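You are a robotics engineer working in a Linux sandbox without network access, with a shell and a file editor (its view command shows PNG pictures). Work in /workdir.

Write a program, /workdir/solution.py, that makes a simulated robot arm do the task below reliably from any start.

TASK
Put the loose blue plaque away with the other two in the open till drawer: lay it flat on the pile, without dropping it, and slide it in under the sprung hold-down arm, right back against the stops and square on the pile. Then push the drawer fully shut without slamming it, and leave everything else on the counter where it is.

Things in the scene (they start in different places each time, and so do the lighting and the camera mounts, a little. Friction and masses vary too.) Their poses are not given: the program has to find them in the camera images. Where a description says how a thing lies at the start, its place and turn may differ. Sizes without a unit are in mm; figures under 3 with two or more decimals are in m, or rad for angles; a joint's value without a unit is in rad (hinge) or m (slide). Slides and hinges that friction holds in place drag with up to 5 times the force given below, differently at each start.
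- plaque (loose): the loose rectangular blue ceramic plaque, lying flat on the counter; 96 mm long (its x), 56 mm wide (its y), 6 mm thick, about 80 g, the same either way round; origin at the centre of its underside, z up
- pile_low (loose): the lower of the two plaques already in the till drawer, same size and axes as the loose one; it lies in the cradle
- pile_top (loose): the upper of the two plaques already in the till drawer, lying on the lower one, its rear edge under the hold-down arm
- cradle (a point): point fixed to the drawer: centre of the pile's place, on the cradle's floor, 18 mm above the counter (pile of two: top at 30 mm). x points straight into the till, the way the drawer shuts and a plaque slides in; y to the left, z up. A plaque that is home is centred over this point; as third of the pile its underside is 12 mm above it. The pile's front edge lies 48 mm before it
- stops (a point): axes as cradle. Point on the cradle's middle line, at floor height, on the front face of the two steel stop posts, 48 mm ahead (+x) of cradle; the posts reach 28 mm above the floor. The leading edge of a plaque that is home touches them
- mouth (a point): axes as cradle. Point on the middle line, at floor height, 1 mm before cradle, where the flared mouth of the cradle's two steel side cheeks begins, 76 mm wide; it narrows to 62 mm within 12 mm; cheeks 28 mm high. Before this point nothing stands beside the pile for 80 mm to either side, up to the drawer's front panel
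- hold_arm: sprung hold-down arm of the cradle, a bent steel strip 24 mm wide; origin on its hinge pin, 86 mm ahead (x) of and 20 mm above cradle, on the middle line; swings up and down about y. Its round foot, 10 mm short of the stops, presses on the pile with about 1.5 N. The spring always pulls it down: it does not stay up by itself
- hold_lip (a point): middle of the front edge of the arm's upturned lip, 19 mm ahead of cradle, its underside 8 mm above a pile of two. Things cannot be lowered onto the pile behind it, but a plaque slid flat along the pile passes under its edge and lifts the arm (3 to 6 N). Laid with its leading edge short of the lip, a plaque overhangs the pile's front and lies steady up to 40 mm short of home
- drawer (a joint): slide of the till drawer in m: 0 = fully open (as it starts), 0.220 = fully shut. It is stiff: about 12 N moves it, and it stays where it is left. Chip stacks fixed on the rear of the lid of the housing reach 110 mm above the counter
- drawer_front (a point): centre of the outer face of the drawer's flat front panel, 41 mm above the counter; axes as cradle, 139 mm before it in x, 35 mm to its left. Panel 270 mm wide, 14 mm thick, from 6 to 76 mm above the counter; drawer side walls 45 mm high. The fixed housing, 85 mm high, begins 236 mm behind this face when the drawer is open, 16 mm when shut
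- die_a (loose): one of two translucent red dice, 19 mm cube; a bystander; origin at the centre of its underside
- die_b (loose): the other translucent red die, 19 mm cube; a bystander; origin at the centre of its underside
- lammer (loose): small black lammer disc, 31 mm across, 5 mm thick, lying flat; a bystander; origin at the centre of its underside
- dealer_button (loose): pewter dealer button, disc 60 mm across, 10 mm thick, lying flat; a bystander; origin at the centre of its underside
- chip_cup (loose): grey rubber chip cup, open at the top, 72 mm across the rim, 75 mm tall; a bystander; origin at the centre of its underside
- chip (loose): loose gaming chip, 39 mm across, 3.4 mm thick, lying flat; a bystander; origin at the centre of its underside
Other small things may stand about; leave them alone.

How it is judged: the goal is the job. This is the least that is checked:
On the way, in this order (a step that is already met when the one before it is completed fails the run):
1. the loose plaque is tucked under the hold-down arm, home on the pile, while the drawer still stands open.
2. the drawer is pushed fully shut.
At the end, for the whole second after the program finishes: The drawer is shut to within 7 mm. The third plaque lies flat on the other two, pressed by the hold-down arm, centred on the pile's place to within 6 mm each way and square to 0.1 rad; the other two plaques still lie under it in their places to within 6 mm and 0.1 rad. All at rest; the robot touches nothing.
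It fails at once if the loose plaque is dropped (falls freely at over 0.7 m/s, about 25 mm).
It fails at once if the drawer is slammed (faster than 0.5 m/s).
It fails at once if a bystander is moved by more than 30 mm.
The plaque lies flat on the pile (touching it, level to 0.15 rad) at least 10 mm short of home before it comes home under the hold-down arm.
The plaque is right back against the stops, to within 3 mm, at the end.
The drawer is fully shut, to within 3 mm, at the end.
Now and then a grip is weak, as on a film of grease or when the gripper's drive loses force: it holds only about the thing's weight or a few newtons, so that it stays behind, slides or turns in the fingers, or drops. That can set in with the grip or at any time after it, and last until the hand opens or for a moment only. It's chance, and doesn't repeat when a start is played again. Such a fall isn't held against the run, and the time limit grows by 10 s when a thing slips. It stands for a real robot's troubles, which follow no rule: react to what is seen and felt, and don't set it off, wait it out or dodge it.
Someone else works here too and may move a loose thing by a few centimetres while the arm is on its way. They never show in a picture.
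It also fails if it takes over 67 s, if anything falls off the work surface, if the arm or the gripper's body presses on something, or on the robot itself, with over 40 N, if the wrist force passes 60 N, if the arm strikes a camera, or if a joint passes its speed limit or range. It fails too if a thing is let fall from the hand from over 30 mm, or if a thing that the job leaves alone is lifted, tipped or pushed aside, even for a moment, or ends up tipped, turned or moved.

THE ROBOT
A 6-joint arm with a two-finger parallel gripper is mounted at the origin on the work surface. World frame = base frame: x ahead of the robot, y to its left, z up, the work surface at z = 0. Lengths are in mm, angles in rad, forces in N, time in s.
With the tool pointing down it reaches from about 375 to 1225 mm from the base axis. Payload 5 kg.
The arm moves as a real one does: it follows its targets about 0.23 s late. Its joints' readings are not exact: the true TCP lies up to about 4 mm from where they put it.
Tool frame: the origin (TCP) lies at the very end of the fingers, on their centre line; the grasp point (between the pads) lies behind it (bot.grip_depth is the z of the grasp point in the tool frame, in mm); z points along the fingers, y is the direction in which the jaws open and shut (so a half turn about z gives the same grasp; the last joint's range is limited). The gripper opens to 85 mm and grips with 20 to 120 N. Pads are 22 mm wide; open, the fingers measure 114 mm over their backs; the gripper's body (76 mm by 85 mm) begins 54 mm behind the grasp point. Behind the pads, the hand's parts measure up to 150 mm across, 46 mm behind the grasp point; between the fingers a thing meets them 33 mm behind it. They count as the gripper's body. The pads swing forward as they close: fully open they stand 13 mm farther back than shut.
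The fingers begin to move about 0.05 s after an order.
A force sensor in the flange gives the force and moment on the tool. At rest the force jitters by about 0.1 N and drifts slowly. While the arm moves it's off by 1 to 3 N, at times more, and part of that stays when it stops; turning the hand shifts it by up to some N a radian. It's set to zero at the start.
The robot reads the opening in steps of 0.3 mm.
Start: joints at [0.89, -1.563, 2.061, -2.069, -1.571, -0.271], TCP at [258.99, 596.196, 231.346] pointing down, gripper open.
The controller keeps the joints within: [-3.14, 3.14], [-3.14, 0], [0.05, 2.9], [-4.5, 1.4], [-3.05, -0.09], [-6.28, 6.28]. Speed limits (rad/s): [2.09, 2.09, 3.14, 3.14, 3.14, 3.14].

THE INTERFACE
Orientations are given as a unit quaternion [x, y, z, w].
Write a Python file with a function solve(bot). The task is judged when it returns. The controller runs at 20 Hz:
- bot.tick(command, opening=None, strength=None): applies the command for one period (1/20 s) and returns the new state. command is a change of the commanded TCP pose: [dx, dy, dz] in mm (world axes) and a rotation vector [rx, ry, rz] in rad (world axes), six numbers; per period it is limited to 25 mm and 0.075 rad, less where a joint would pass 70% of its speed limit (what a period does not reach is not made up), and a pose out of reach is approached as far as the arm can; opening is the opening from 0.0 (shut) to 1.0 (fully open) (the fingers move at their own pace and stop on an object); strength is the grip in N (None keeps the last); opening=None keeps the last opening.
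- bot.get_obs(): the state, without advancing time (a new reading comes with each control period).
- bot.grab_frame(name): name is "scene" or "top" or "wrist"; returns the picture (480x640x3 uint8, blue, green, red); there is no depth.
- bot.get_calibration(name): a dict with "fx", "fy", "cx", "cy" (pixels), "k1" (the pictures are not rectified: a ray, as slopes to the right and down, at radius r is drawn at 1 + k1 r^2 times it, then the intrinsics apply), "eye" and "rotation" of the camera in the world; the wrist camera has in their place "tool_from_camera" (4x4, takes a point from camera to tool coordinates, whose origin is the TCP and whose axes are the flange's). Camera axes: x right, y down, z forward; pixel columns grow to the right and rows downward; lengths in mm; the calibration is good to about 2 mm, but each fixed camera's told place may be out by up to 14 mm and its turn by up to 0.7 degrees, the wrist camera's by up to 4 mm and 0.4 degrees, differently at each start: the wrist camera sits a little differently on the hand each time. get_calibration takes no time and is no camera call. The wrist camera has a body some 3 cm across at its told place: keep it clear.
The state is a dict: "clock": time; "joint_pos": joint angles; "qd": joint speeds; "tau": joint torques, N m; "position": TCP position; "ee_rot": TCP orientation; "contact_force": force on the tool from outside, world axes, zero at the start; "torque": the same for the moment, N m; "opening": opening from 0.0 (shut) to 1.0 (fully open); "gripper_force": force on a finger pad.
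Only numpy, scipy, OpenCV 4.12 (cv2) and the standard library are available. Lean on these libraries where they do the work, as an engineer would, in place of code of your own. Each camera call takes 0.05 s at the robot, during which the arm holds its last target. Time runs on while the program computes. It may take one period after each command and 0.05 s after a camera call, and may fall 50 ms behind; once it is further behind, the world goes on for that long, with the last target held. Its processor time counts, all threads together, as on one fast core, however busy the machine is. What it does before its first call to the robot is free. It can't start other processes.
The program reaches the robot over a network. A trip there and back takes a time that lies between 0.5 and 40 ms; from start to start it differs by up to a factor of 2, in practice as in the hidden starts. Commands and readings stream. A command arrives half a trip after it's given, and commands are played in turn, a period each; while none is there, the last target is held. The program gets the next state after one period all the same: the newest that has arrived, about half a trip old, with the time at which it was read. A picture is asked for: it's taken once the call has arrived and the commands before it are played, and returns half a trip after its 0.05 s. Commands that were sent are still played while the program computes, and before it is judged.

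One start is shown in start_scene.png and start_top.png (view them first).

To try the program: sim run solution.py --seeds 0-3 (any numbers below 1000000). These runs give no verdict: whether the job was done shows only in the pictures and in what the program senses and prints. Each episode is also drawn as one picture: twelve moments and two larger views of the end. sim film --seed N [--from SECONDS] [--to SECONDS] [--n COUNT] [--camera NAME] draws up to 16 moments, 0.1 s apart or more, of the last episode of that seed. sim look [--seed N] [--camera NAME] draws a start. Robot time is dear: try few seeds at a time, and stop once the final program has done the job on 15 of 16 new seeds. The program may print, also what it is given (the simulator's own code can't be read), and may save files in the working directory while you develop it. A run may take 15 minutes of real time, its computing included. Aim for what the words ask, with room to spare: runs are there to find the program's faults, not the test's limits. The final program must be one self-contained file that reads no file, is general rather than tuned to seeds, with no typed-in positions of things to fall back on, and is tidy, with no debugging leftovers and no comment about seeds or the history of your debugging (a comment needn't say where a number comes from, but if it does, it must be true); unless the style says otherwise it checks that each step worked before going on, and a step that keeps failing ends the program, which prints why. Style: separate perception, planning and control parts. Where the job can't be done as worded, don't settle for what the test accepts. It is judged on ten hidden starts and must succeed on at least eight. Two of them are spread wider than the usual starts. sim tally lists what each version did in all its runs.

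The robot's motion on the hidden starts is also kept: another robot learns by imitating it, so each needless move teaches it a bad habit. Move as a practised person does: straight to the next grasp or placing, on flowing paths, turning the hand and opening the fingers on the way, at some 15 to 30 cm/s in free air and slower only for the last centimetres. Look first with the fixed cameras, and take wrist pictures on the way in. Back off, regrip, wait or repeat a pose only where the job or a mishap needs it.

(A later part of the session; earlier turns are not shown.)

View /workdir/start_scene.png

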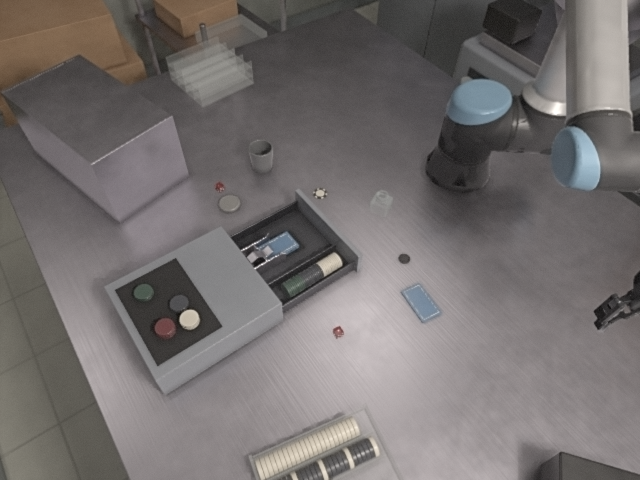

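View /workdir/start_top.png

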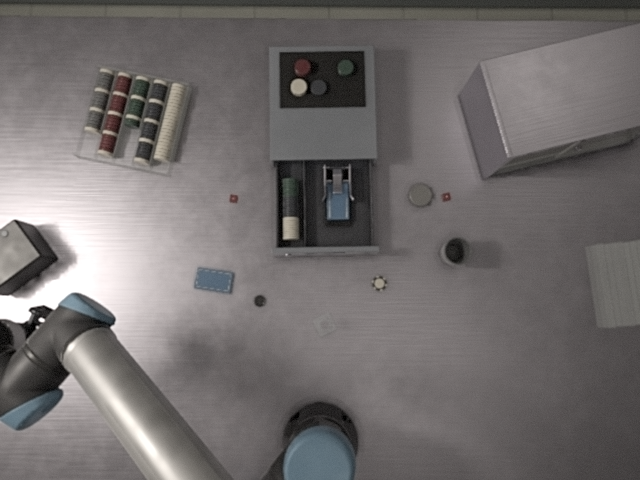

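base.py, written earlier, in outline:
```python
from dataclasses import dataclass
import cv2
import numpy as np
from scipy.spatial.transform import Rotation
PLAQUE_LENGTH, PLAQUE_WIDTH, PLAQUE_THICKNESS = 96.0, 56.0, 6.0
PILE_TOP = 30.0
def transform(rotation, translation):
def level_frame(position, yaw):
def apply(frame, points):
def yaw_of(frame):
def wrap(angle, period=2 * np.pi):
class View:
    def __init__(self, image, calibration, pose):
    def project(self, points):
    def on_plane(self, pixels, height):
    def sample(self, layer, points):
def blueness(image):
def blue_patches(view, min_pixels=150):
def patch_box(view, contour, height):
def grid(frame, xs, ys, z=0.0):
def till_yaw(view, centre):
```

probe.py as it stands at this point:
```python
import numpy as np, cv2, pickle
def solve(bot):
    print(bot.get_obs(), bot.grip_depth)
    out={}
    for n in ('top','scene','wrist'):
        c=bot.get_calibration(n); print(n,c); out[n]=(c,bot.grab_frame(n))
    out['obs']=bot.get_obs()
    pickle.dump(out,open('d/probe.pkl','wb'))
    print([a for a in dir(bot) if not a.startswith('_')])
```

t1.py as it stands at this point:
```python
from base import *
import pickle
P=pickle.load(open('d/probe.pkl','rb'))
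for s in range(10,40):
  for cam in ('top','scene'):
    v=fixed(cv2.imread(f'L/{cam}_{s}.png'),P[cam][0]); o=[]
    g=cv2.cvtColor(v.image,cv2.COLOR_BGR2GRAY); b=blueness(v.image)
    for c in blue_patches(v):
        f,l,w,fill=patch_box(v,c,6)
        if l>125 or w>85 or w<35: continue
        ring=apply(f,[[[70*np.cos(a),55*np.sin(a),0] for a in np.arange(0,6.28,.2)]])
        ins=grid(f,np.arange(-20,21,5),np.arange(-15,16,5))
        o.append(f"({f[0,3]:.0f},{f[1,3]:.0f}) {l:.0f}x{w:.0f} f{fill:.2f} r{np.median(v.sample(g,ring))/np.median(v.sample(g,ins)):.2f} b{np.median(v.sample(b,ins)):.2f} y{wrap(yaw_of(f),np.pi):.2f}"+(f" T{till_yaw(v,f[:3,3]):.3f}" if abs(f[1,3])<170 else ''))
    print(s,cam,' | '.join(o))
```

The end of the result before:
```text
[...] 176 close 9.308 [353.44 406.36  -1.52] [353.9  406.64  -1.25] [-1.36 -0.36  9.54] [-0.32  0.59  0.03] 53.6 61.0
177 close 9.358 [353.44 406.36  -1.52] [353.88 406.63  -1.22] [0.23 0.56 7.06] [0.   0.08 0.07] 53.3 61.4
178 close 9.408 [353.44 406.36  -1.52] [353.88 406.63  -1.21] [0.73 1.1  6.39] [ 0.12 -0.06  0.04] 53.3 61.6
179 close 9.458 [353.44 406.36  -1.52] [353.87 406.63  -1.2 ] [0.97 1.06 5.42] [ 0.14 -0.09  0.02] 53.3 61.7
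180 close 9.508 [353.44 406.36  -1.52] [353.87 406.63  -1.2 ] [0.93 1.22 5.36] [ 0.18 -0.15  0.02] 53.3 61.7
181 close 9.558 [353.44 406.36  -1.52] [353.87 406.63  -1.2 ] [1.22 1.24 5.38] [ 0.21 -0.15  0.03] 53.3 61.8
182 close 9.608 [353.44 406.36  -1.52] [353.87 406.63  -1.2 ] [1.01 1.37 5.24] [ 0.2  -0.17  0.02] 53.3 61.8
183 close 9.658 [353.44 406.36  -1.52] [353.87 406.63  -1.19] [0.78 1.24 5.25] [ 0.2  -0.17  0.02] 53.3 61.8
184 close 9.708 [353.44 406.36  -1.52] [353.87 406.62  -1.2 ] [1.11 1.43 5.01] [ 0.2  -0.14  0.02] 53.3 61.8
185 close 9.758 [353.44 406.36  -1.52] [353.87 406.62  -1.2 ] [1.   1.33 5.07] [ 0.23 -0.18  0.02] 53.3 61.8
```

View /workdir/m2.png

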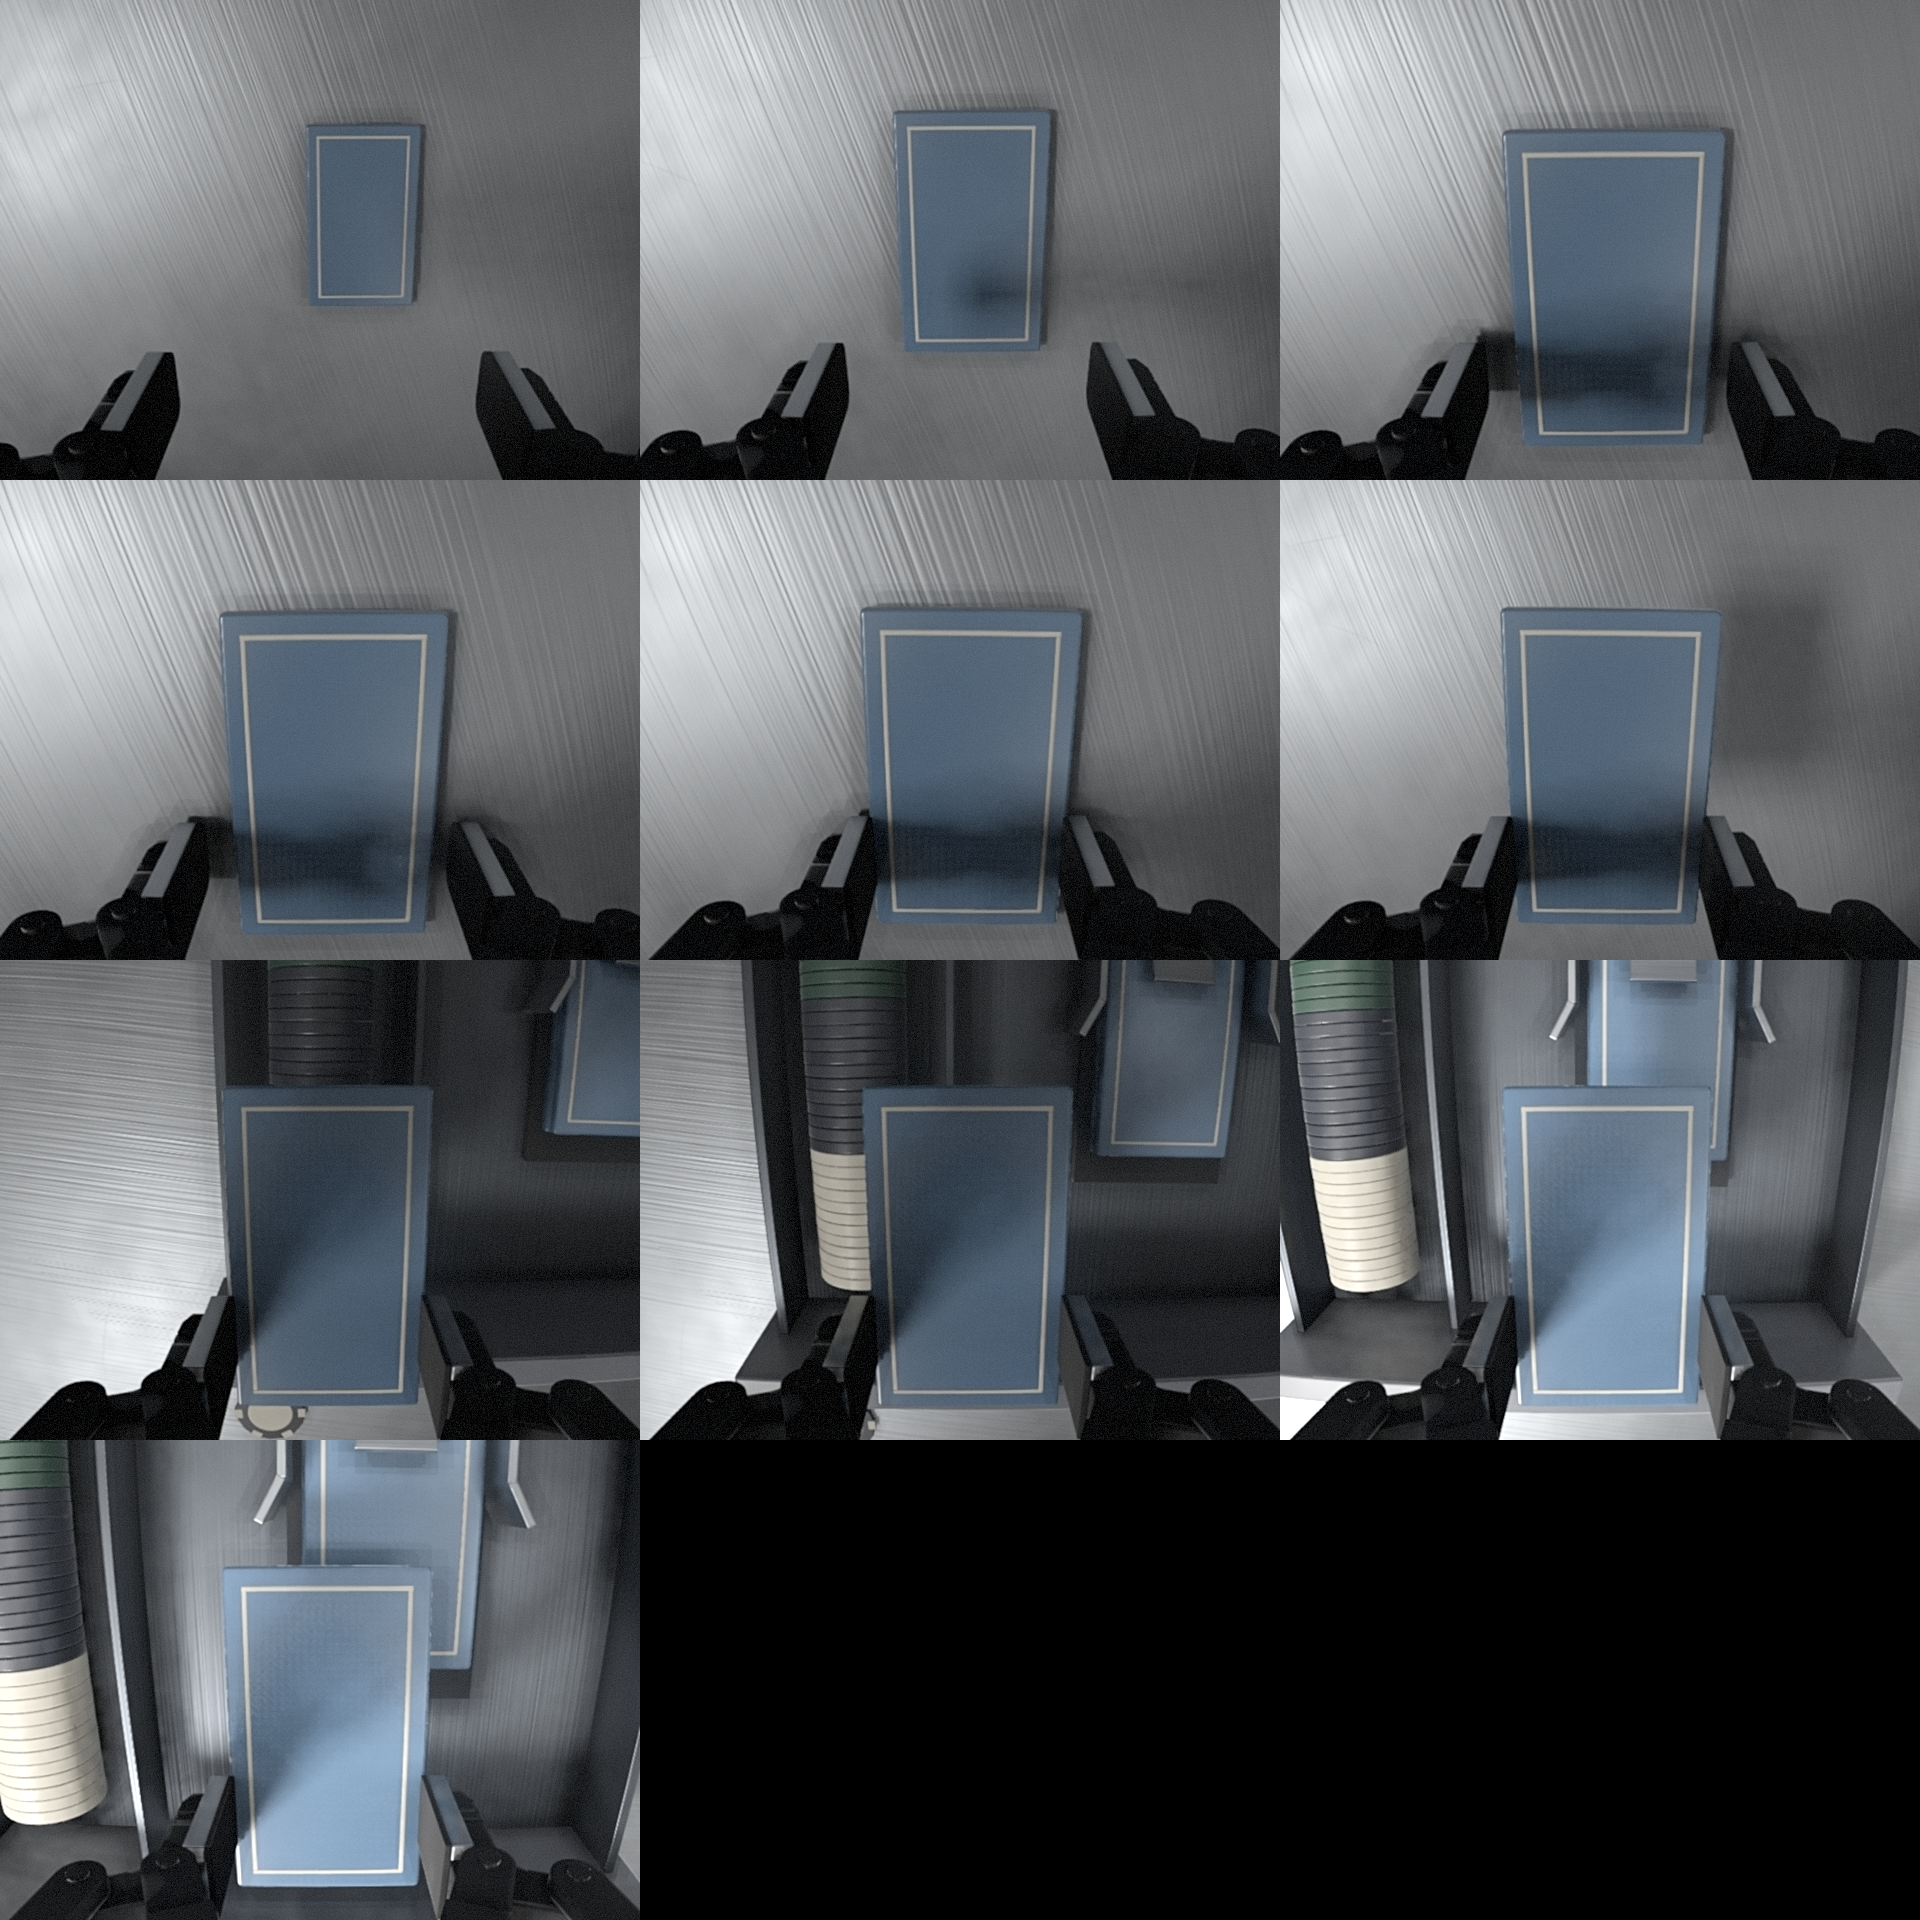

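```bash
cd /workdir; cat > t2.py <<'E'
from base import *
import pickle
np.set_printoptions(precision=2,suppress=True,linewidth=200)
cw,log,pics,cr=pickle.load(open('d/p2.pkl','rb'))
from scipy.ndimage import gaussian_filter1d as gf
for k in range(4):
    im,o=pics[k]; v=View(im,cw,transform(Rotation.from_quat(o['ee_rot']),o['position'])@cw['tool_from_camera'])
    f,l,w,_=patch_box(v,max(blue_patches(v),key=len),6)
    s=np.arange(-55,55,.02); red=im[...,2].astype(np.float32); bl=im[...,0].astype(np.float32)-red
    for ax,h in((0,48),(1,28)):
        G=grid(f,s,np.arange(-15,15.1)) if ax==0 else grid(f,np.arange(-5,35.1),s)
        p=gf(v.sample(red,G).mean(ax),12); q=np.abs(gf(v.sample(bl,G).mean(ax),15,order=1))
        pk=lambda p,c,r: s[np.argmax(np.where(abs(s-c)<r,p,-1))]
        a,b,c,d=pk(p,-h+5,2),pk(p,h-5,2),pk(q,-h,2),pk(q,h,2)
        print(k,o['position'][2].round(1),ax,'line',round((b-a)/2,2),'edge',round((d-c)/2,2),'insets',round(a-c,2),round(d-b,2))
im=pics[0][0]; v=View(im,cw,cw['tool_from_camera'])
Z=cv2.resize((255*(im/255.)**.6).astype(np.uint8),None,fx=6,fy=6,interpolation=cv2.INTER_CUBIC)
for sg in(-1,1):
    P=v.project(np.array([[11,sg*42.5,-50.7],[11,sg*42.5,-13.2],[-11,sg*42.5,-13.2],[-11,sg*42.5,-50.7]]))
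    cv2.polylines(Z,[((P+.5)*6).astype(np.int32)],True,(0,0,255),1)
cv2.imwrite('z.png',np.hstack([Z[330*6:,70*6:210*6],Z[330*6:,450*6:590*6]]))
E
python3 t2.py
```

View /workdir/z.png

```text
0 126.1 0 line 42.51 edge 48.18 insets 5.36 5.98
0 126.1 1 line 22.24 edge 27.99 insets 5.76 5.74
1 56.1 0 line 42.67 edge 48.24 insets 5.2 5.94
1 56.1 1 line 22.34 edge 28.0 insets 5.78 5.54
2 -1.9 0 line 42.94 edge 48.47 insets 5.04 6.02
2 -1.9 1 line 22.49 edge 28.17 insets 5.82 5.54
3 -5.7 0 line 42.97 edge 48.52 insets 5.04 6.06
3 -5.7 1 line 22.51 edge 28.2 insets 5.82 5.56
```

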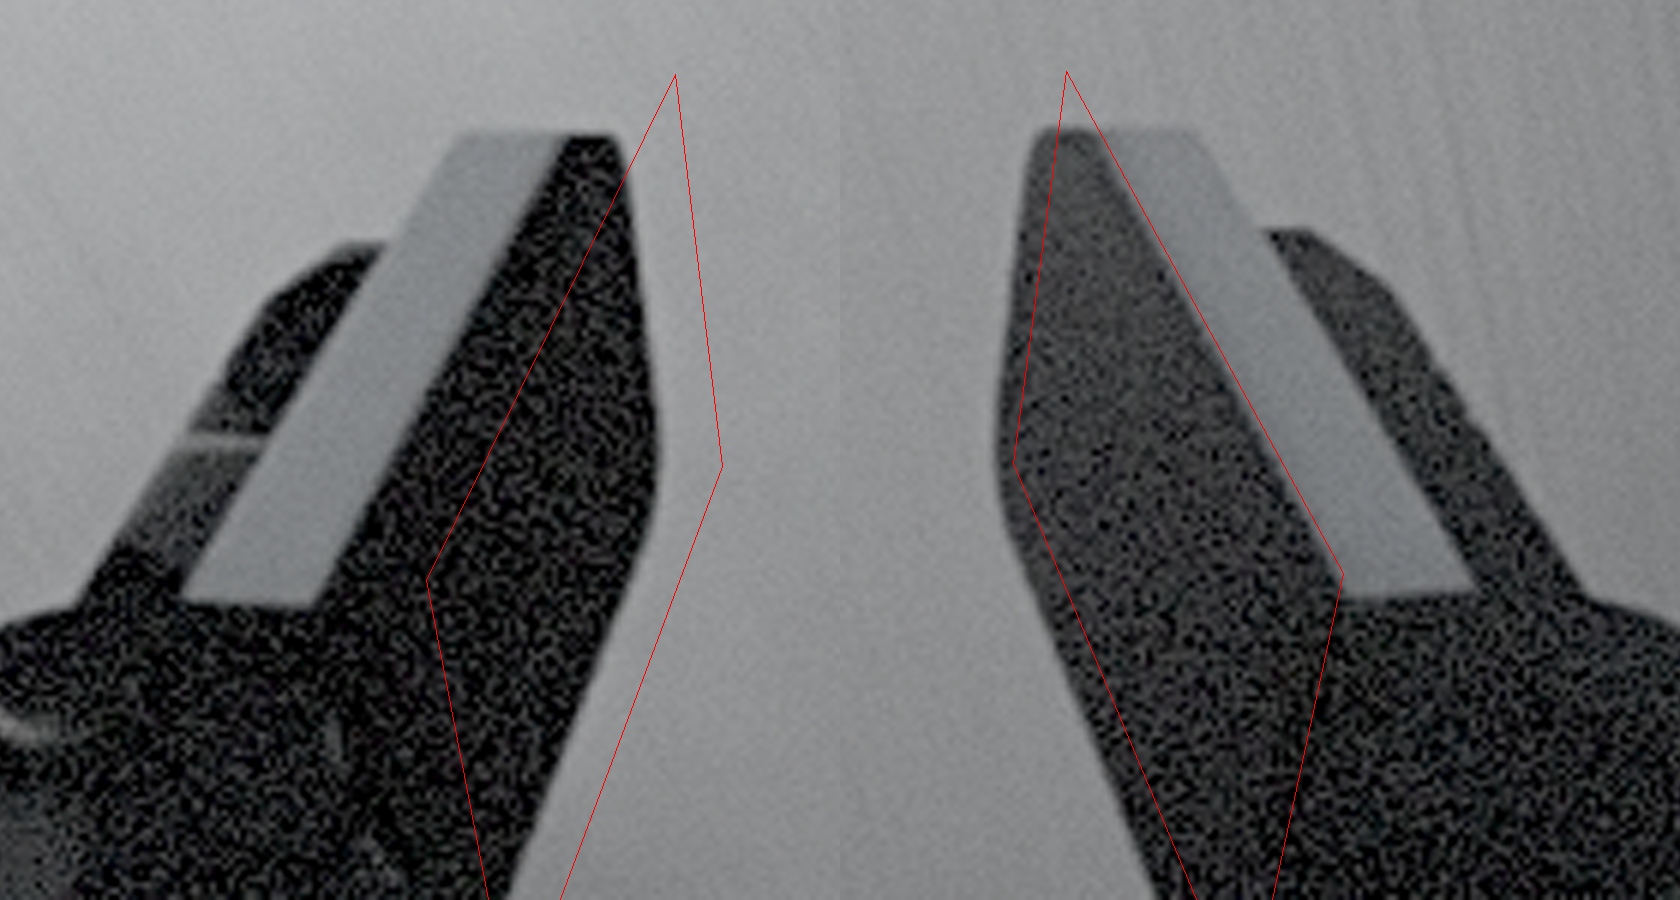

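```bash
cd /workdir; cat > solution.py <<'E'
"""Put the loose plaque on the pile in the till drawer, slide it home and shut the drawer.

Units are mm, rad, N and s. Poses are 4x4 matrices. A plaque's pose is the centre of its upper
face, x along its length, z up. The hand's pose is the TCP with x towards the wrist camera and
z back along the fingers, so that a hand pointing down is level, like a plaque lying flat.
"""
import cv2
import numpy as np
from scipy.ndimage import gaussian_filter1d
from scipy.optimize import least_squares
from scipy.spatial.transform import Rotation

PLAQUE_HALF = np.array([48.0, 28.0])
LINE_HALF = np.array([42.0, 22.0])      # the white line inlaid in a plaque's face
THICKNESS = 6.0
PILE_TOP = 30.0
PANEL_X, PANEL_Y = -139.0, 35.0         # centre of the drawer's front, from the pile's centre
DRAWER_TRAVEL = 220.0

PERIOD = 0.05
FULL_GAP = 85.0
PAD_HALF_WIDTH = 11.0
HAND_FROM_TOOL = np.diag([1.0, -1.0, -1.0, 1.0])
UP = np.array([0.0, 0.0, 1.0])


class Failure(Exception):
    """The job cannot go on."""


class Mishap(Exception):
    """A step went wrong and can be tried again."""


# ---------------------------------------------------------------------------------- geometry

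def pose_from(rotation, position):
    pose = np.eye(4)
    pose[:3, :3], pose[:3, 3] = rotation.as_matrix(), position
    return pose


def level_pose(position, yaw):
    return pose_from(Rotation.from_rotvec(UP * yaw), position)


def shift(x=0.0, y=0.0, z=0.0):
    return level_pose([x, y, z], 0.0)


def apply(pose, points):
    return np.asarray(points, float) @ pose[:3, :3].T + pose[:3, 3]


def relative(frame, pose):
    return np.linalg.inv(frame) @ pose


def yaw_of(pose):
    return np.arctan2(pose[1, 0], pose[0, 0])


def tilt_of(pose):
    return np.arccos(np.clip(pose[2, 2], -1, 1))


def at_height(pose, z):
    return level_pose([*pose[:2, 3], z], yaw_of(pose))


def wrap(angle, period=2 * np.pi):
    return (angle + period / 2) % period - period / 2


def facing(plaque, yaw):
    """The one of a plaque's two equivalent poses that heads nearest to yaw."""
    return plaque if np.cos(yaw_of(plaque) - yaw) >= 0 else plaque @ level_pose([0, 0, 0], np.pi)


def limited(vector, length):
    return vector * min(1.0, length / max(np.linalg.norm(vector), 1e-9))


def corners(half):
    return np.c_[np.array([[1, 1], [-1, 1], [-1, -1], [1, -1]]) * half, np.zeros(4)]


def grid(pose, xs, ys):
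    x, y = np.meshgrid(xs, ys)
    return apply(pose, np.dstack([x, y, np.zeros(x.shape)]))


# -------------------------------------------------------------------------------- perception

class View:
    """A picture together with the camera that took it."""

    def __init__(self, image, calibration, pose):
        self.pose = pose
        self.focal = np.array([calibration["fx"], calibration["fy"]])
        self.centre = np.array([calibration["cx"], calibration["cy"]])
        self.k1 = calibration["k1"]
        blue, self.green, self.red = (c.astype(np.float32) for c in cv2.split(image))
        self.blueness = cv2.blur(blue - self.red, (3, 3)) / cv2.blur(blue + self.red + 20, (3, 3))
        self.visible = np.ones(image.shape[:2], np.float32)

    def project(self, points):
        local = (points - self.pose[:3, 3]) @ self.pose[:3, :3]
        slopes = local[..., :2] / np.maximum(local[..., 2:], 1.0)
        radius2 = np.minimum(slopes[..., :1] ** 2 + slopes[..., 1:] ** 2, 1.0)
        return slopes * (1 + self.k1 * radius2) * self.focal + self.centre

    def slopes(self, pixels):
        drawn = ((pixels - self.centre) / self.focal).reshape(-1, 1, 2)
        return cv2.undistortPoints(drawn, np.eye(3), np.array([self.k1, 0, 0, 0]))[:, 0]

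    def on_plane(self, pixels, height):
        slopes = self.slopes(pixels)
        rays = np.c_[slopes, np.ones(len(slopes))] @ self.pose[:3, :3].T
        eye = self.pose[:3, 3]
        return eye + rays * (height - eye[2]) / rays[:, 2:]

    def sample(self, points, *layers):
        """Each layer's values at a two-dimensional array of points; zero outside the picture."""
        pixels = self.project(points).astype(np.float32)
        return [cv2.remap(layer, pixels, None, cv2.INTER_LINEAR) for layer in layers]

    def hide(self, plaque):
        """Leave the part of the picture that a plaque covers out of further measurements."""
        outline = self.project(apply(plaque, corners(PLAQUE_HALF + 2)))
        cv2.fillConvexPoly(self.visible, outline.round().astype(np.int32), 0.0)


def contours_of(mask, min_area):
    mask = cv2.morphologyEx(mask.astype(np.uint8), cv2.MORPH_OPEN, np.ones((3, 3), np.uint8))
    contours, tree = cv2.findContours(mask, cv2.RETR_CCOMP, cv2.CHAIN_APPROX_SIMPLE)
    return [c for i, c in enumerate(contours) if tree[0, i, 3] < 0 and cv2.contourArea(c) > min_area]


def blue_boxes(view, height):
    """Pose and size of the box round each blue patch, taken to lie level at the given height."""
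    blueness = view.blueness - np.median(view.blueness[::8, ::8])
    peak = cv2.dilate(cv2.blur(blueness, (5, 5)), np.ones((11, 11), np.uint8))
    for contour in contours_of((blueness > 0.45 * peak) & (peak > 0.055), 200):
        outline = view.on_plane(contour, height)[:, :2].astype(np.float32)
        centre, (length, width), degrees = cv2.minAreaRect(outline)
        if length < width:
            length, width, degrees = width, length, degrees + 90
        fill = cv2.contourArea(outline) / (length * width)
        yield level_pose([*centre, height], np.radians(degrees)), np.array([length, width]), fill


def till_yaw(view, centre):
    """The direction of the till's edges that leads away from the robot."""
    bearing = np.arctan2(centre[1], centre[0])
    yaw = 0.0
    for spread in (None, 0.15):
        lid = level_pose([*centre[:2], 80.0], bearing / 2 + yaw)
        plan, = view.sample(grid(lid, np.arange(-160, 340, 2.5), np.arange(-130, 200, 2.5)), view.green)
        plan = cv2.GaussianBlur(plan, (0, 0), 1.5)
        gradient = cv2.Scharr(plan, -1, 1, 0) + 1j * cv2.Scharr(plan, -1, 0, 1)
        angle, weight = wrap(np.angle(gradient), np.pi / 2), np.abs(gradient) ** 2
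        if spread:
            weight *= np.exp(-(angle / spread) ** 2)
        yaw += np.angle((weight * np.exp(4j * angle)).sum()) / 4
    return bearing / 2 + yaw


def spot_pile(view):
    """Rough pose of the pile from a fixed camera: the plaque-sized blue patch on the darkest ground."""
    found = []
    for pose, size, _ in blue_boxes(view, PILE_TOP):
        if 65 < size[0] < 125 and 45 < size[1] < 90:
            pile = level_pose(pose[:3, 3], till_yaw(view, pose[:3, 3]))
            floor, = view.sample(grid(pile, np.arange(-110, 80, 10), [-65, -55, 55, 65, 80]), view.green)
            lid, = view.sample(grid(pile, np.arange(140, 220, 10), np.arange(-70, 150, 10)), view.green)
            found.append((np.percentile(floor, 75) / (np.percentile(lid, 25) + 1), pile))
    darkness, pile = min(found, key=lambda item: item[0], default=(np.inf, None))
    return pile if darkness < 0.95 else None


def spot_plaque(view, pile):
    """Rough pose of the plaque on the counter from a fixed camera."""
    found = [(np.abs(size / (2 * PLAQUE_HALF) - 1).sum() + 1 - fill, pose)
             for pose, size, fill in blue_boxes(view, THICKNESS)
             if np.linalg.norm(pose[:2, 3] - pile[:2, 3]) > 90]
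    misfit, plaque = min(found, key=lambda item: item[0], default=(np.inf, None))
    return plaque if misfit < 0.45 else None


def along_edges(edges, spacing):
    """Points along (start, end, across) edges, with the directions along and across the edge."""
    rows = []
    for start, end, across in np.array(edges, float):
        length = np.linalg.norm(end - start)
        rows += [(p, (end - start) / length, across) for p in np.linspace(start, end, int(length / spacing))]
    return np.array(rows).transpose(1, 0, 2)


def line_model():
    x, y = LINE_HALF
    return along_edges([edge for s in (-1, 1) for edge in (
        ([2 - x, s * y, 0], [x - 2, s * y, 0], [0, s, 0]),
        ([s * x, 2 - y, 0], [s * x, y - 2, 0], [s, 0, 0]))], 1.5)


def pad_model():
    """The outline of the fully open pads' inner faces that the wrist camera sees, in the hand's frame."""
    y = FULL_GAP / 2
    return along_edges([edge for s in (-1, 1) for edge in (
        ([6, s * y, 13], [-7, s * y, 13], [0, -s, 0]),
        ([-PAD_HALF_WIDTH, s * y, 20], [-PAD_HALF_WIDTH, s * y, 38], [0, -s, 0]),
        ([9.5, s * (y + 0.6), 13], [9.5, s * (y + 1.8), 13], [1, 0, 0]))], 0.25)


def white_line(view, strips):
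    """How much each place looks like a thin bright line between blue on both sides."""
    red, blueness = view.sample(strips, view.red, view.blueness)
    red = gaussian_filter1d(np.log(red + 15), 3, axis=1)
    ridge = red - np.maximum(np.roll(red, 16, axis=1), np.roll(red, -16, axis=1))
    return ridge * (np.minimum(np.roll(blueness, 20, axis=1), np.roll(blueness, -20, axis=1)) > 0.03)


def dark_rim(view, strips):
    """How much each place looks like a step from dark to bright."""
    green, = view.sample(strips, view.green)
    return 8 * gaussian_filter1d(green, 3, axis=1, order=1) / (green.max(axis=1, keepdims=True) + 10)


def fit_model(view, model, feature, guess, leeway, reaches):
    """Refine a pose so that the model's edges fall on a feature; also gives the share of them that do.

    leeway is how far the guess may be out in (x, y, z, rx, ry, rz). Each reach is one search
    across the edges, on strips sampled every 0.1 mm, followed by a fit.
    """
    points, along, across = model
    leeway = np.array(leeway, float)
    change = np.zeros(6)

    def posed(change):
        step = np.eye(4)
        step[:3, :3], step[:3, 3] = cv2.Rodrigues(change[3:])[0], change[:3]
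        return guess @ step

    for reach in reaches:
        pose = posed(change)
        offsets = np.arange(-reach - 2, reach + 2.05, 0.1)
        strips = apply(pose, points[:, None] + offsets[:, None] * across[:, None])
        score = feature(view, strips) * (view.sample(strips, view.visible)[0] > 0.99) * (abs(offsets) <= reach)
        seen = np.flatnonzero(score.max(axis=1) > 0.06)
        if len(seen) < 12:
            return guess, 0.0
        marks = strips[seen, score[seen].argmax(axis=1)]
        pixels = view.project(marks)
        normals = (view.project(marks + along[seen] @ pose[:3, :3].T) - pixels)[:, ::-1] * [1, -1]
        normals /= np.linalg.norm(normals, axis=1, keepdims=True)

        def misses(change):
            return ((view.project(apply(posed(change), points[seen])) - pixels) * normals).sum(axis=1)

        change = least_squares(lambda c: np.r_[misses(c), 0.5 * c / leeway], change, x_scale=leeway,
                               loss="cauchy", f_scale=reach / 2, ftol=1e-3, max_nfev=12).x
    return posed(change), np.sum(np.abs(misses(change)) < 1.0) / len(points)


def face_pose(view, contour, half):
    """Pose of a rectangle of known size that fills a contour; None if the contour is not one."""
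    hull = cv2.convexHull((view.slopes(contour) * view.focal).astype(np.float32))
    if len(hull) < 4:
        return None
    quad = cv2.approxPolyN(hull, 4).reshape(-1, 2)[::-1] / view.focal
    solutions = []
    for turn in (0, 1):
        _, turns, places, errors = cv2.solvePnPGeneric(
            corners(half), np.roll(quad, turn, axis=0), np.eye(3), None, flags=cv2.SOLVEPNP_SQPNP)
        solutions += zip(np.ravel(errors), turns, places)
    error, turn, place = min(solutions, key=lambda item: item[0], default=(np.inf, None, None))
    if error * view.focal[0] > 4:
        return None
    return view.pose @ pose_from(Rotation.from_rotvec(turn.ravel()), place.ravel())


LINE = line_model()
FREE = (10, 10, 10, 0.2, 0.2, 0.2)


def find_plaques(view):
    """Poses of the plaques whose faces are in full view of the wrist camera, however they lie."""
    red = np.log(cv2.blur(view.red, (3, 3)) + 15)
    lines = cv2.morphologyEx(red, cv2.MORPH_TOPHAT, np.ones((9, 9), np.uint8)) > 0.13
    plaques = []
    for contour in contours_of((view.blueness > 0.05) & ~lines, 2500):
        for half in (LINE_HALF - 0.7, PLAQUE_HALF):
            guess = face_pose(view, contour, half)
            if guess is None or view.sample(guess[None, None, :3, 3], view.visible)[0].item() < 1:
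                continue
            plaque, support = fit_model(view, LINE, white_line, guess, FREE, (4, 1.5))
            if support > 0.6:
                plaques.append(plaque)
                view.hide(plaque)
    return plaques


def track_plaque(view, guess):
    """Pose of a plaque that lies within a few millimetres of a guess; None if it is not there."""
    plaque, support = fit_model(view, LINE, white_line, guess, FREE, (5, 1.5))
    return plaque if support > 0.7 else None


def search_level(view, guess, span):
    """Move a level guess by up to span to where the blue in the picture best fills a plaque."""
    x, y = PLAQUE_HALF + span
    blueness, visible = view.sample(grid(guess, np.arange(-x, x + 1), np.arange(-y, y + 1)),
                                    view.blueness, view.visible)
    evidence = np.clip((blueness - 0.08) / 0.03, -1, 1) * visible
    face = np.ones((2 * PLAQUE_HALF[::-1] + 1).astype(int), np.float32)
    best = cv2.minMaxLoc(cv2.matchTemplate(evidence, face, cv2.TM_CCORR))[3]
    return guess @ shift(*(np.array(best) - span))


def find_pile(view, guess):
    """Pose of the pile's top from a wrist picture that shows its front end; None if it does not."""
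    pile, support = fit_model(view, LINE, white_line, search_level(view, guess, 50),
                              (10, 10, 3, 0.002, 0.002, 0.03), (6, 1.5))
    return pile if support > 0.3 else None


def refine_pile(view, guess):
    """Improve the pile's height and sideways place from what shows of it ahead of the held plaque."""
    pile, support = fit_model(view, LINE, white_line, guess, (2, 5, 2, 0.002, 0.002, 0.005), (5, 1.5))
    return pile if support > 0.12 else guess


class Eyes:
    """The cameras."""

    def __init__(self, bot):
        self.bot = bot
        self.wrist_calibration = bot.get_calibration("wrist")
        self.mount = HAND_FROM_TOOL @ self.wrist_calibration["tool_from_camera"]

    def fixed(self, name):
        calibration = self.bot.get_calibration(name)
        pose = pose_from(Rotation.from_quat(calibration["rotation"]), calibration["eye"])
        return View(self.bot.grab_frame(name), calibration, pose)

    def wrist(self):
        """A wrist picture, and the hand's pose when it was taken."""
        before = self.bot.get_obs()
        image = self.bot.grab_frame("wrist")
        after = self.bot.get_obs()
        share = np.clip(1 - PERIOD / max(after["clock"] - before["clock"], PERIOD), 0, 1)
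        motion = relative(hand_pose(before), hand_pose(after))
        hand = hand_pose(before) @ pose_from(Rotation.from_matrix(motion[:3, :3]) ** share, motion[:3, 3] * share)
        return View(image, self.wrist_calibration, hand @ self.mount), hand

    def calibrate_mount(self):
        """Correct the wrist camera's place on the hand from where it sees the fully open pads."""
        view = View(self.bot.grab_frame("wrist"), self.wrist_calibration, self.mount)
        pads, support = fit_model(view, pad_model(), dark_rim, np.eye(4), (4, 4, 4, 1e-4, 1e-4, 0.004), (7, 3, 1))
        if support > 0.6:
            self.mount = relative(pads, self.mount)
        return support > 0.6


def hand_pose(state):
    return pose_from(Rotation.from_quat(state["ee_rot"]), state["position"]) @ HAND_FROM_TOOL
E
cat > t3.py <<'E'
from solution import *
import pickle,time
cv2.setNumThreads(1)
np.set_printoptions(precision=3,suppress=True,linewidth=200)
def d(p): return None if p is None else (p[:3,3].round(2),Rotation.from_matrix(p[:3,:3]).as_euler('xyz').round(3))
if __name__=='__main__':
  cw,log,pics,cr=pickle.load(open('d/p2.pkl','rb'))
  P=pickle.load(open('d/probe.pkl','rb'))
  m=HAND_FROM_TOOL@cw['tool_from_camera']
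  for im in (P['wrist'][1],pics[0][0]):
    pads,s=fit_model(View(im,cw,m), pad_model(), dark_rim, np.eye(4), (4, 4, 4, 1e-4, 1e-4, 0.004), (7, 3, 1)); print(d(pads),s)
  m=relative(pads,m)
  for k,(im,o) in enumerate(pics):
    t=time.process_time(); h=hand_pose(o); v=View(im,cw,h@m); ps=find_plaques(v); t=time.process_time()-t
    print(k,round(t,3),[(d(p),d(facing(relative(h,p),0))) for p in ps])
    if k>5:
        t=time.process_time(); g=search_level(v,at_height(cr,30),50);print('   pile',d(g),[(d(a),b) for a,b in [fit_model(v, LINE, white_line,g,(10, 10, 3, 0.002, 0.002, 0.03), (6, 1.5))]],time.process_time()-t)
  for s in range(10,40):
    o=[]
    for cam in('top','scene'):
      c=P[cam][0]; t=time.process_time(); v=View(cv2.imread(f'L/{cam}_{s}.png'),c,pose_from(Rotation.from_quat(c['rotation']),c['eye'])); p=spot_pile(v); q=p if p is None else spot_plaque(v,p)
      o+=[None if a is None else (round(a[0,3]),round(a[1,3]),round(float(yaw_of(a)),3)) for a in (p,q)]
    print(s,o,round(time.process_time()-t,3))
E
OMP_NUM_THREADS=1 python3 t3.py
```

```text
(array([0.54, 2.12, 2.47]), array([0.   , 0.   , 0.004])) 0.96875
(array([0.53, 2.12, 2.47]), array([0.   , 0.   , 0.004])) 0.96875
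0 0.025 [((array([361.46, 424.47,   6.67]), array([-0.005,  0.   ,  1.237])), (array([   7.34,  -17.89, -119.39]), array([-0.005,  0.001,  0.003])))]
1 0.028 [((array([361.58, 424.64,   6.59]), array([-0.   , -0.001,  1.237])), (array([ 19.92,  -1.69, -49.53]), array([ 0.   , -0.001,  0.003])))]
2 0.024 [((array([361.51, 424.68,   6.45]), array([-0.   ,  0.001,  1.238])), (array([19.96, -1.58,  8.35]), array([-0.   ,  0.001,  0.003])))]
3 0.02 [((array([361.5 , 424.7 ,   6.56]), array([ 0.002, -0.001, -1.904])), (array([19.97, -1.56, 12.29]), array([-0.002,  0.001,  0.003])))]
4 0.022 [((array([360.75, 425.56,   6.41]), array([-0.001,  0.001,  1.221])), (array([20.15, -0.25,  7.59]), array([-0.001,  0.002, -0.014])))]
5 0.018 [((array([360.27, 425.3 , 105.81]), array([-0.001,  0.004,  1.221])), (array([20.17, -0.24,  7.55]), array([-0.001,  0.004, -0.014])))]
6 0.022 [((array([488.94, 157.48, 104.2 ]), array([0.007, 0.103, 0.136])), (array([20.34, -0.03,  4.27]), array([ 0.007,  0.103, -0.001])))]
   pile (array([572.87,  51.79,  30.  ]), array([0.   , 0.   , 0.137])) [((array([573.8 ,  46.73,  30.2 ]), array([ 0.   , -0.   ,  0.129])), np.float64(0.3860759493670886))] 0.018507117999999934
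7 0.034 [((array([504.28, 119.23, 104.22]), array([0.008, 0.102, 0.136])), (array([20.33, -0.03,  4.27]), array([ 0.008,  0.102, -0.001]))), ((array([574.17,  46.83,  30.07]), array([-0.006, -0.001,  0.13 ])), (array([ 79.72, -81.26, -69.87]), array([-0.006, -0.001, -0.007])))]
   pile (array([615.67,  41.52,  30.  ]), array([0.   , 0.   , 0.137])) [((array([615.67,  41.52,  30.  ]), array([0.   , 0.   , 0.137])), 0.0)] 0.013791262000000026
8 0.06 [((array([514.44,  60.17, 104.15]), array([0.007, 0.103, 0.136])), (array([20.32, -0.02,  4.21]), array([ 0.007,  0.103, -0.001])))]
   pile (array([575.53,  47.11,  30.  ]), array([0.   , 0.   , 0.137])) [((array([575.75,  47.2 ,  30.82]), array([-0.  ,  0.  ,  0.13])), np.float64(0.36075949367088606))] 0.013394417999999964
9 0.022 [((array([514.48,  59.93,  64.28]), array([0.007, 0.104, 0.136])), (array([20.33, -0.02,  4.2 ]), array([ 0.007,  0.104, -0.001])))]
   pile (array([574.54,  46.98,  30.  ]), array([0.   , 0.   , 0.137])) [((array([574.79,  47.19,  30.55]), array([-0.  , -0.  ,  0.13])), np.float64(0.43670886075949367))] 0.014968227
10 [(600, -105, -0.158), (511, 386, 0.996), (569, -123, -0.148), (480, 357, 1.017)] 0.028
11 [(592, -126, -0.156), (383, 434, 0.676), (619, -117, -0.171), (423, 430, 0.665)] 0.03
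12 [(609, 80, -0.126), (448, -262, 2.431), (616, 85, -0.146), (463, -229, 2.402)] 0.03
13 [(606, -68, -0.081), (394, -355, 1.202), (625, -56, -0.042), (442, -328, 1.282)] 0.029
14 [(626, -98, 0.061), (617, 367, 0.171), (599, -107, 0.081), (587, 347, 0.176)] 0.029
15 [(587, 29, -0.17), (440, 286, 0.914), (580, 38, -0.152), (440, 293, 0.947)] 0.034
16 [(566, 71, -0.045), (431, -346, 0.699), (574, 97, -0.034), (454, -296, 0.649)] 0.032
17 [(600, 5, -0.074), (467, 376, 0.211), (614, 20, -0.014), (466, 367, 0.234)] 0.037
18 [(571, 9, -0.165), (565, 349, 0.885), (570, 29, -0.123), (549, 359, 0.934)] 0.032
19 [(499, 175, -0.152), (361, 441, 0.786), (517, 164, -0.119), (382, 418, 0.751)] 0.031
20 [(605, 53, -0.012), (361, -417, 2.629), (587, 37, 0.01), (361, -429, 2.693)] 0.033
21 [(600, -21, -0.128), (448, -429, 1.266), (613, -52, -0.104), (473, -456, 1.322)] 0.042
22 [(603, -72, 0.033), (418, 266, 2.716), (608, -29, 0.015), (441, 284, 2.747)] 0.044
23 [(557, -19, -0.157), (425, -388, 2.397), (577, 5, -0.154), (467, -339, 2.398)] 0.044
24 [(600, -33, -0.042), (490, -400, 2.245), (607, -6, -0.047), (509, -358, 2.206)] 0.041
25 [(619, -132, -0.034), (380, 373, 0.994), (613, -119, -0.083), (410, 376, 0.951)] 0.044
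26 [(610, -64, 0.018), (554, 275, 0.769), (620, -25, 0.065), (553, 299, 0.786)] 0.045
27 [(631, 4, -0.094), (503, -415, 0.441), (634, 37, -0.082), (532, -347, 0.389)] 0.03
28 [(601, 32, -0.166), (299, -272, 2.431), (643, 37, -0.139), (366, -248, 2.506)] 0.031
29 [(553, -40, -0.069), (409, 274, 2.642), (573, 11, -0.091), (444, 309, 2.628)] 0.038
30 [(558, 72, 0.034), (566, -277, 2.109), (597, 71, 0.018), (603, -263, 2.098)] 0.04
31 [(564, -27, -0.051), (402, 316, 0.621), (606, -39, 0.016), None] 0.03
32 [(594, 26, -0.047), (526, 288, 0.976), (566, 22, -0.028), (499, 271, 1.0)] 0.037
33 [(569, 69, -0.113), (366, 397, 0.646), (552, 94, -0.09), (350, 396, 0.652)] 0.032
34 [(586, -58, 0.0), (496, 427, 0.262), (577, -67, 0.029), (496, 407, 0.257)] 0.031
35 [(602, 22, 0.13), (549, 309, 0.283), (613, 20, 0.137), (566, 295, 0.255)] 0.032
36 [(621, 90, -0.058), (409, -240, 1.55), (643, 73, -0.024), (466, -240, 1.6)] 0.027
37 [(591, 66, 0.059), (491, -263, 2.734), (622, 76, 0.068), (542, -223, 2.791)] 0.032
38 [(619, -124, -0.002), (425, 241, 1.37), (628, -95, 0.049), (425, 254, 1.444)] 0.033
39 [(570, -44, -0.073), (348, 453, 1.655), (600, -53, -0.007), (362, 419, 1.682)] 0.03
```

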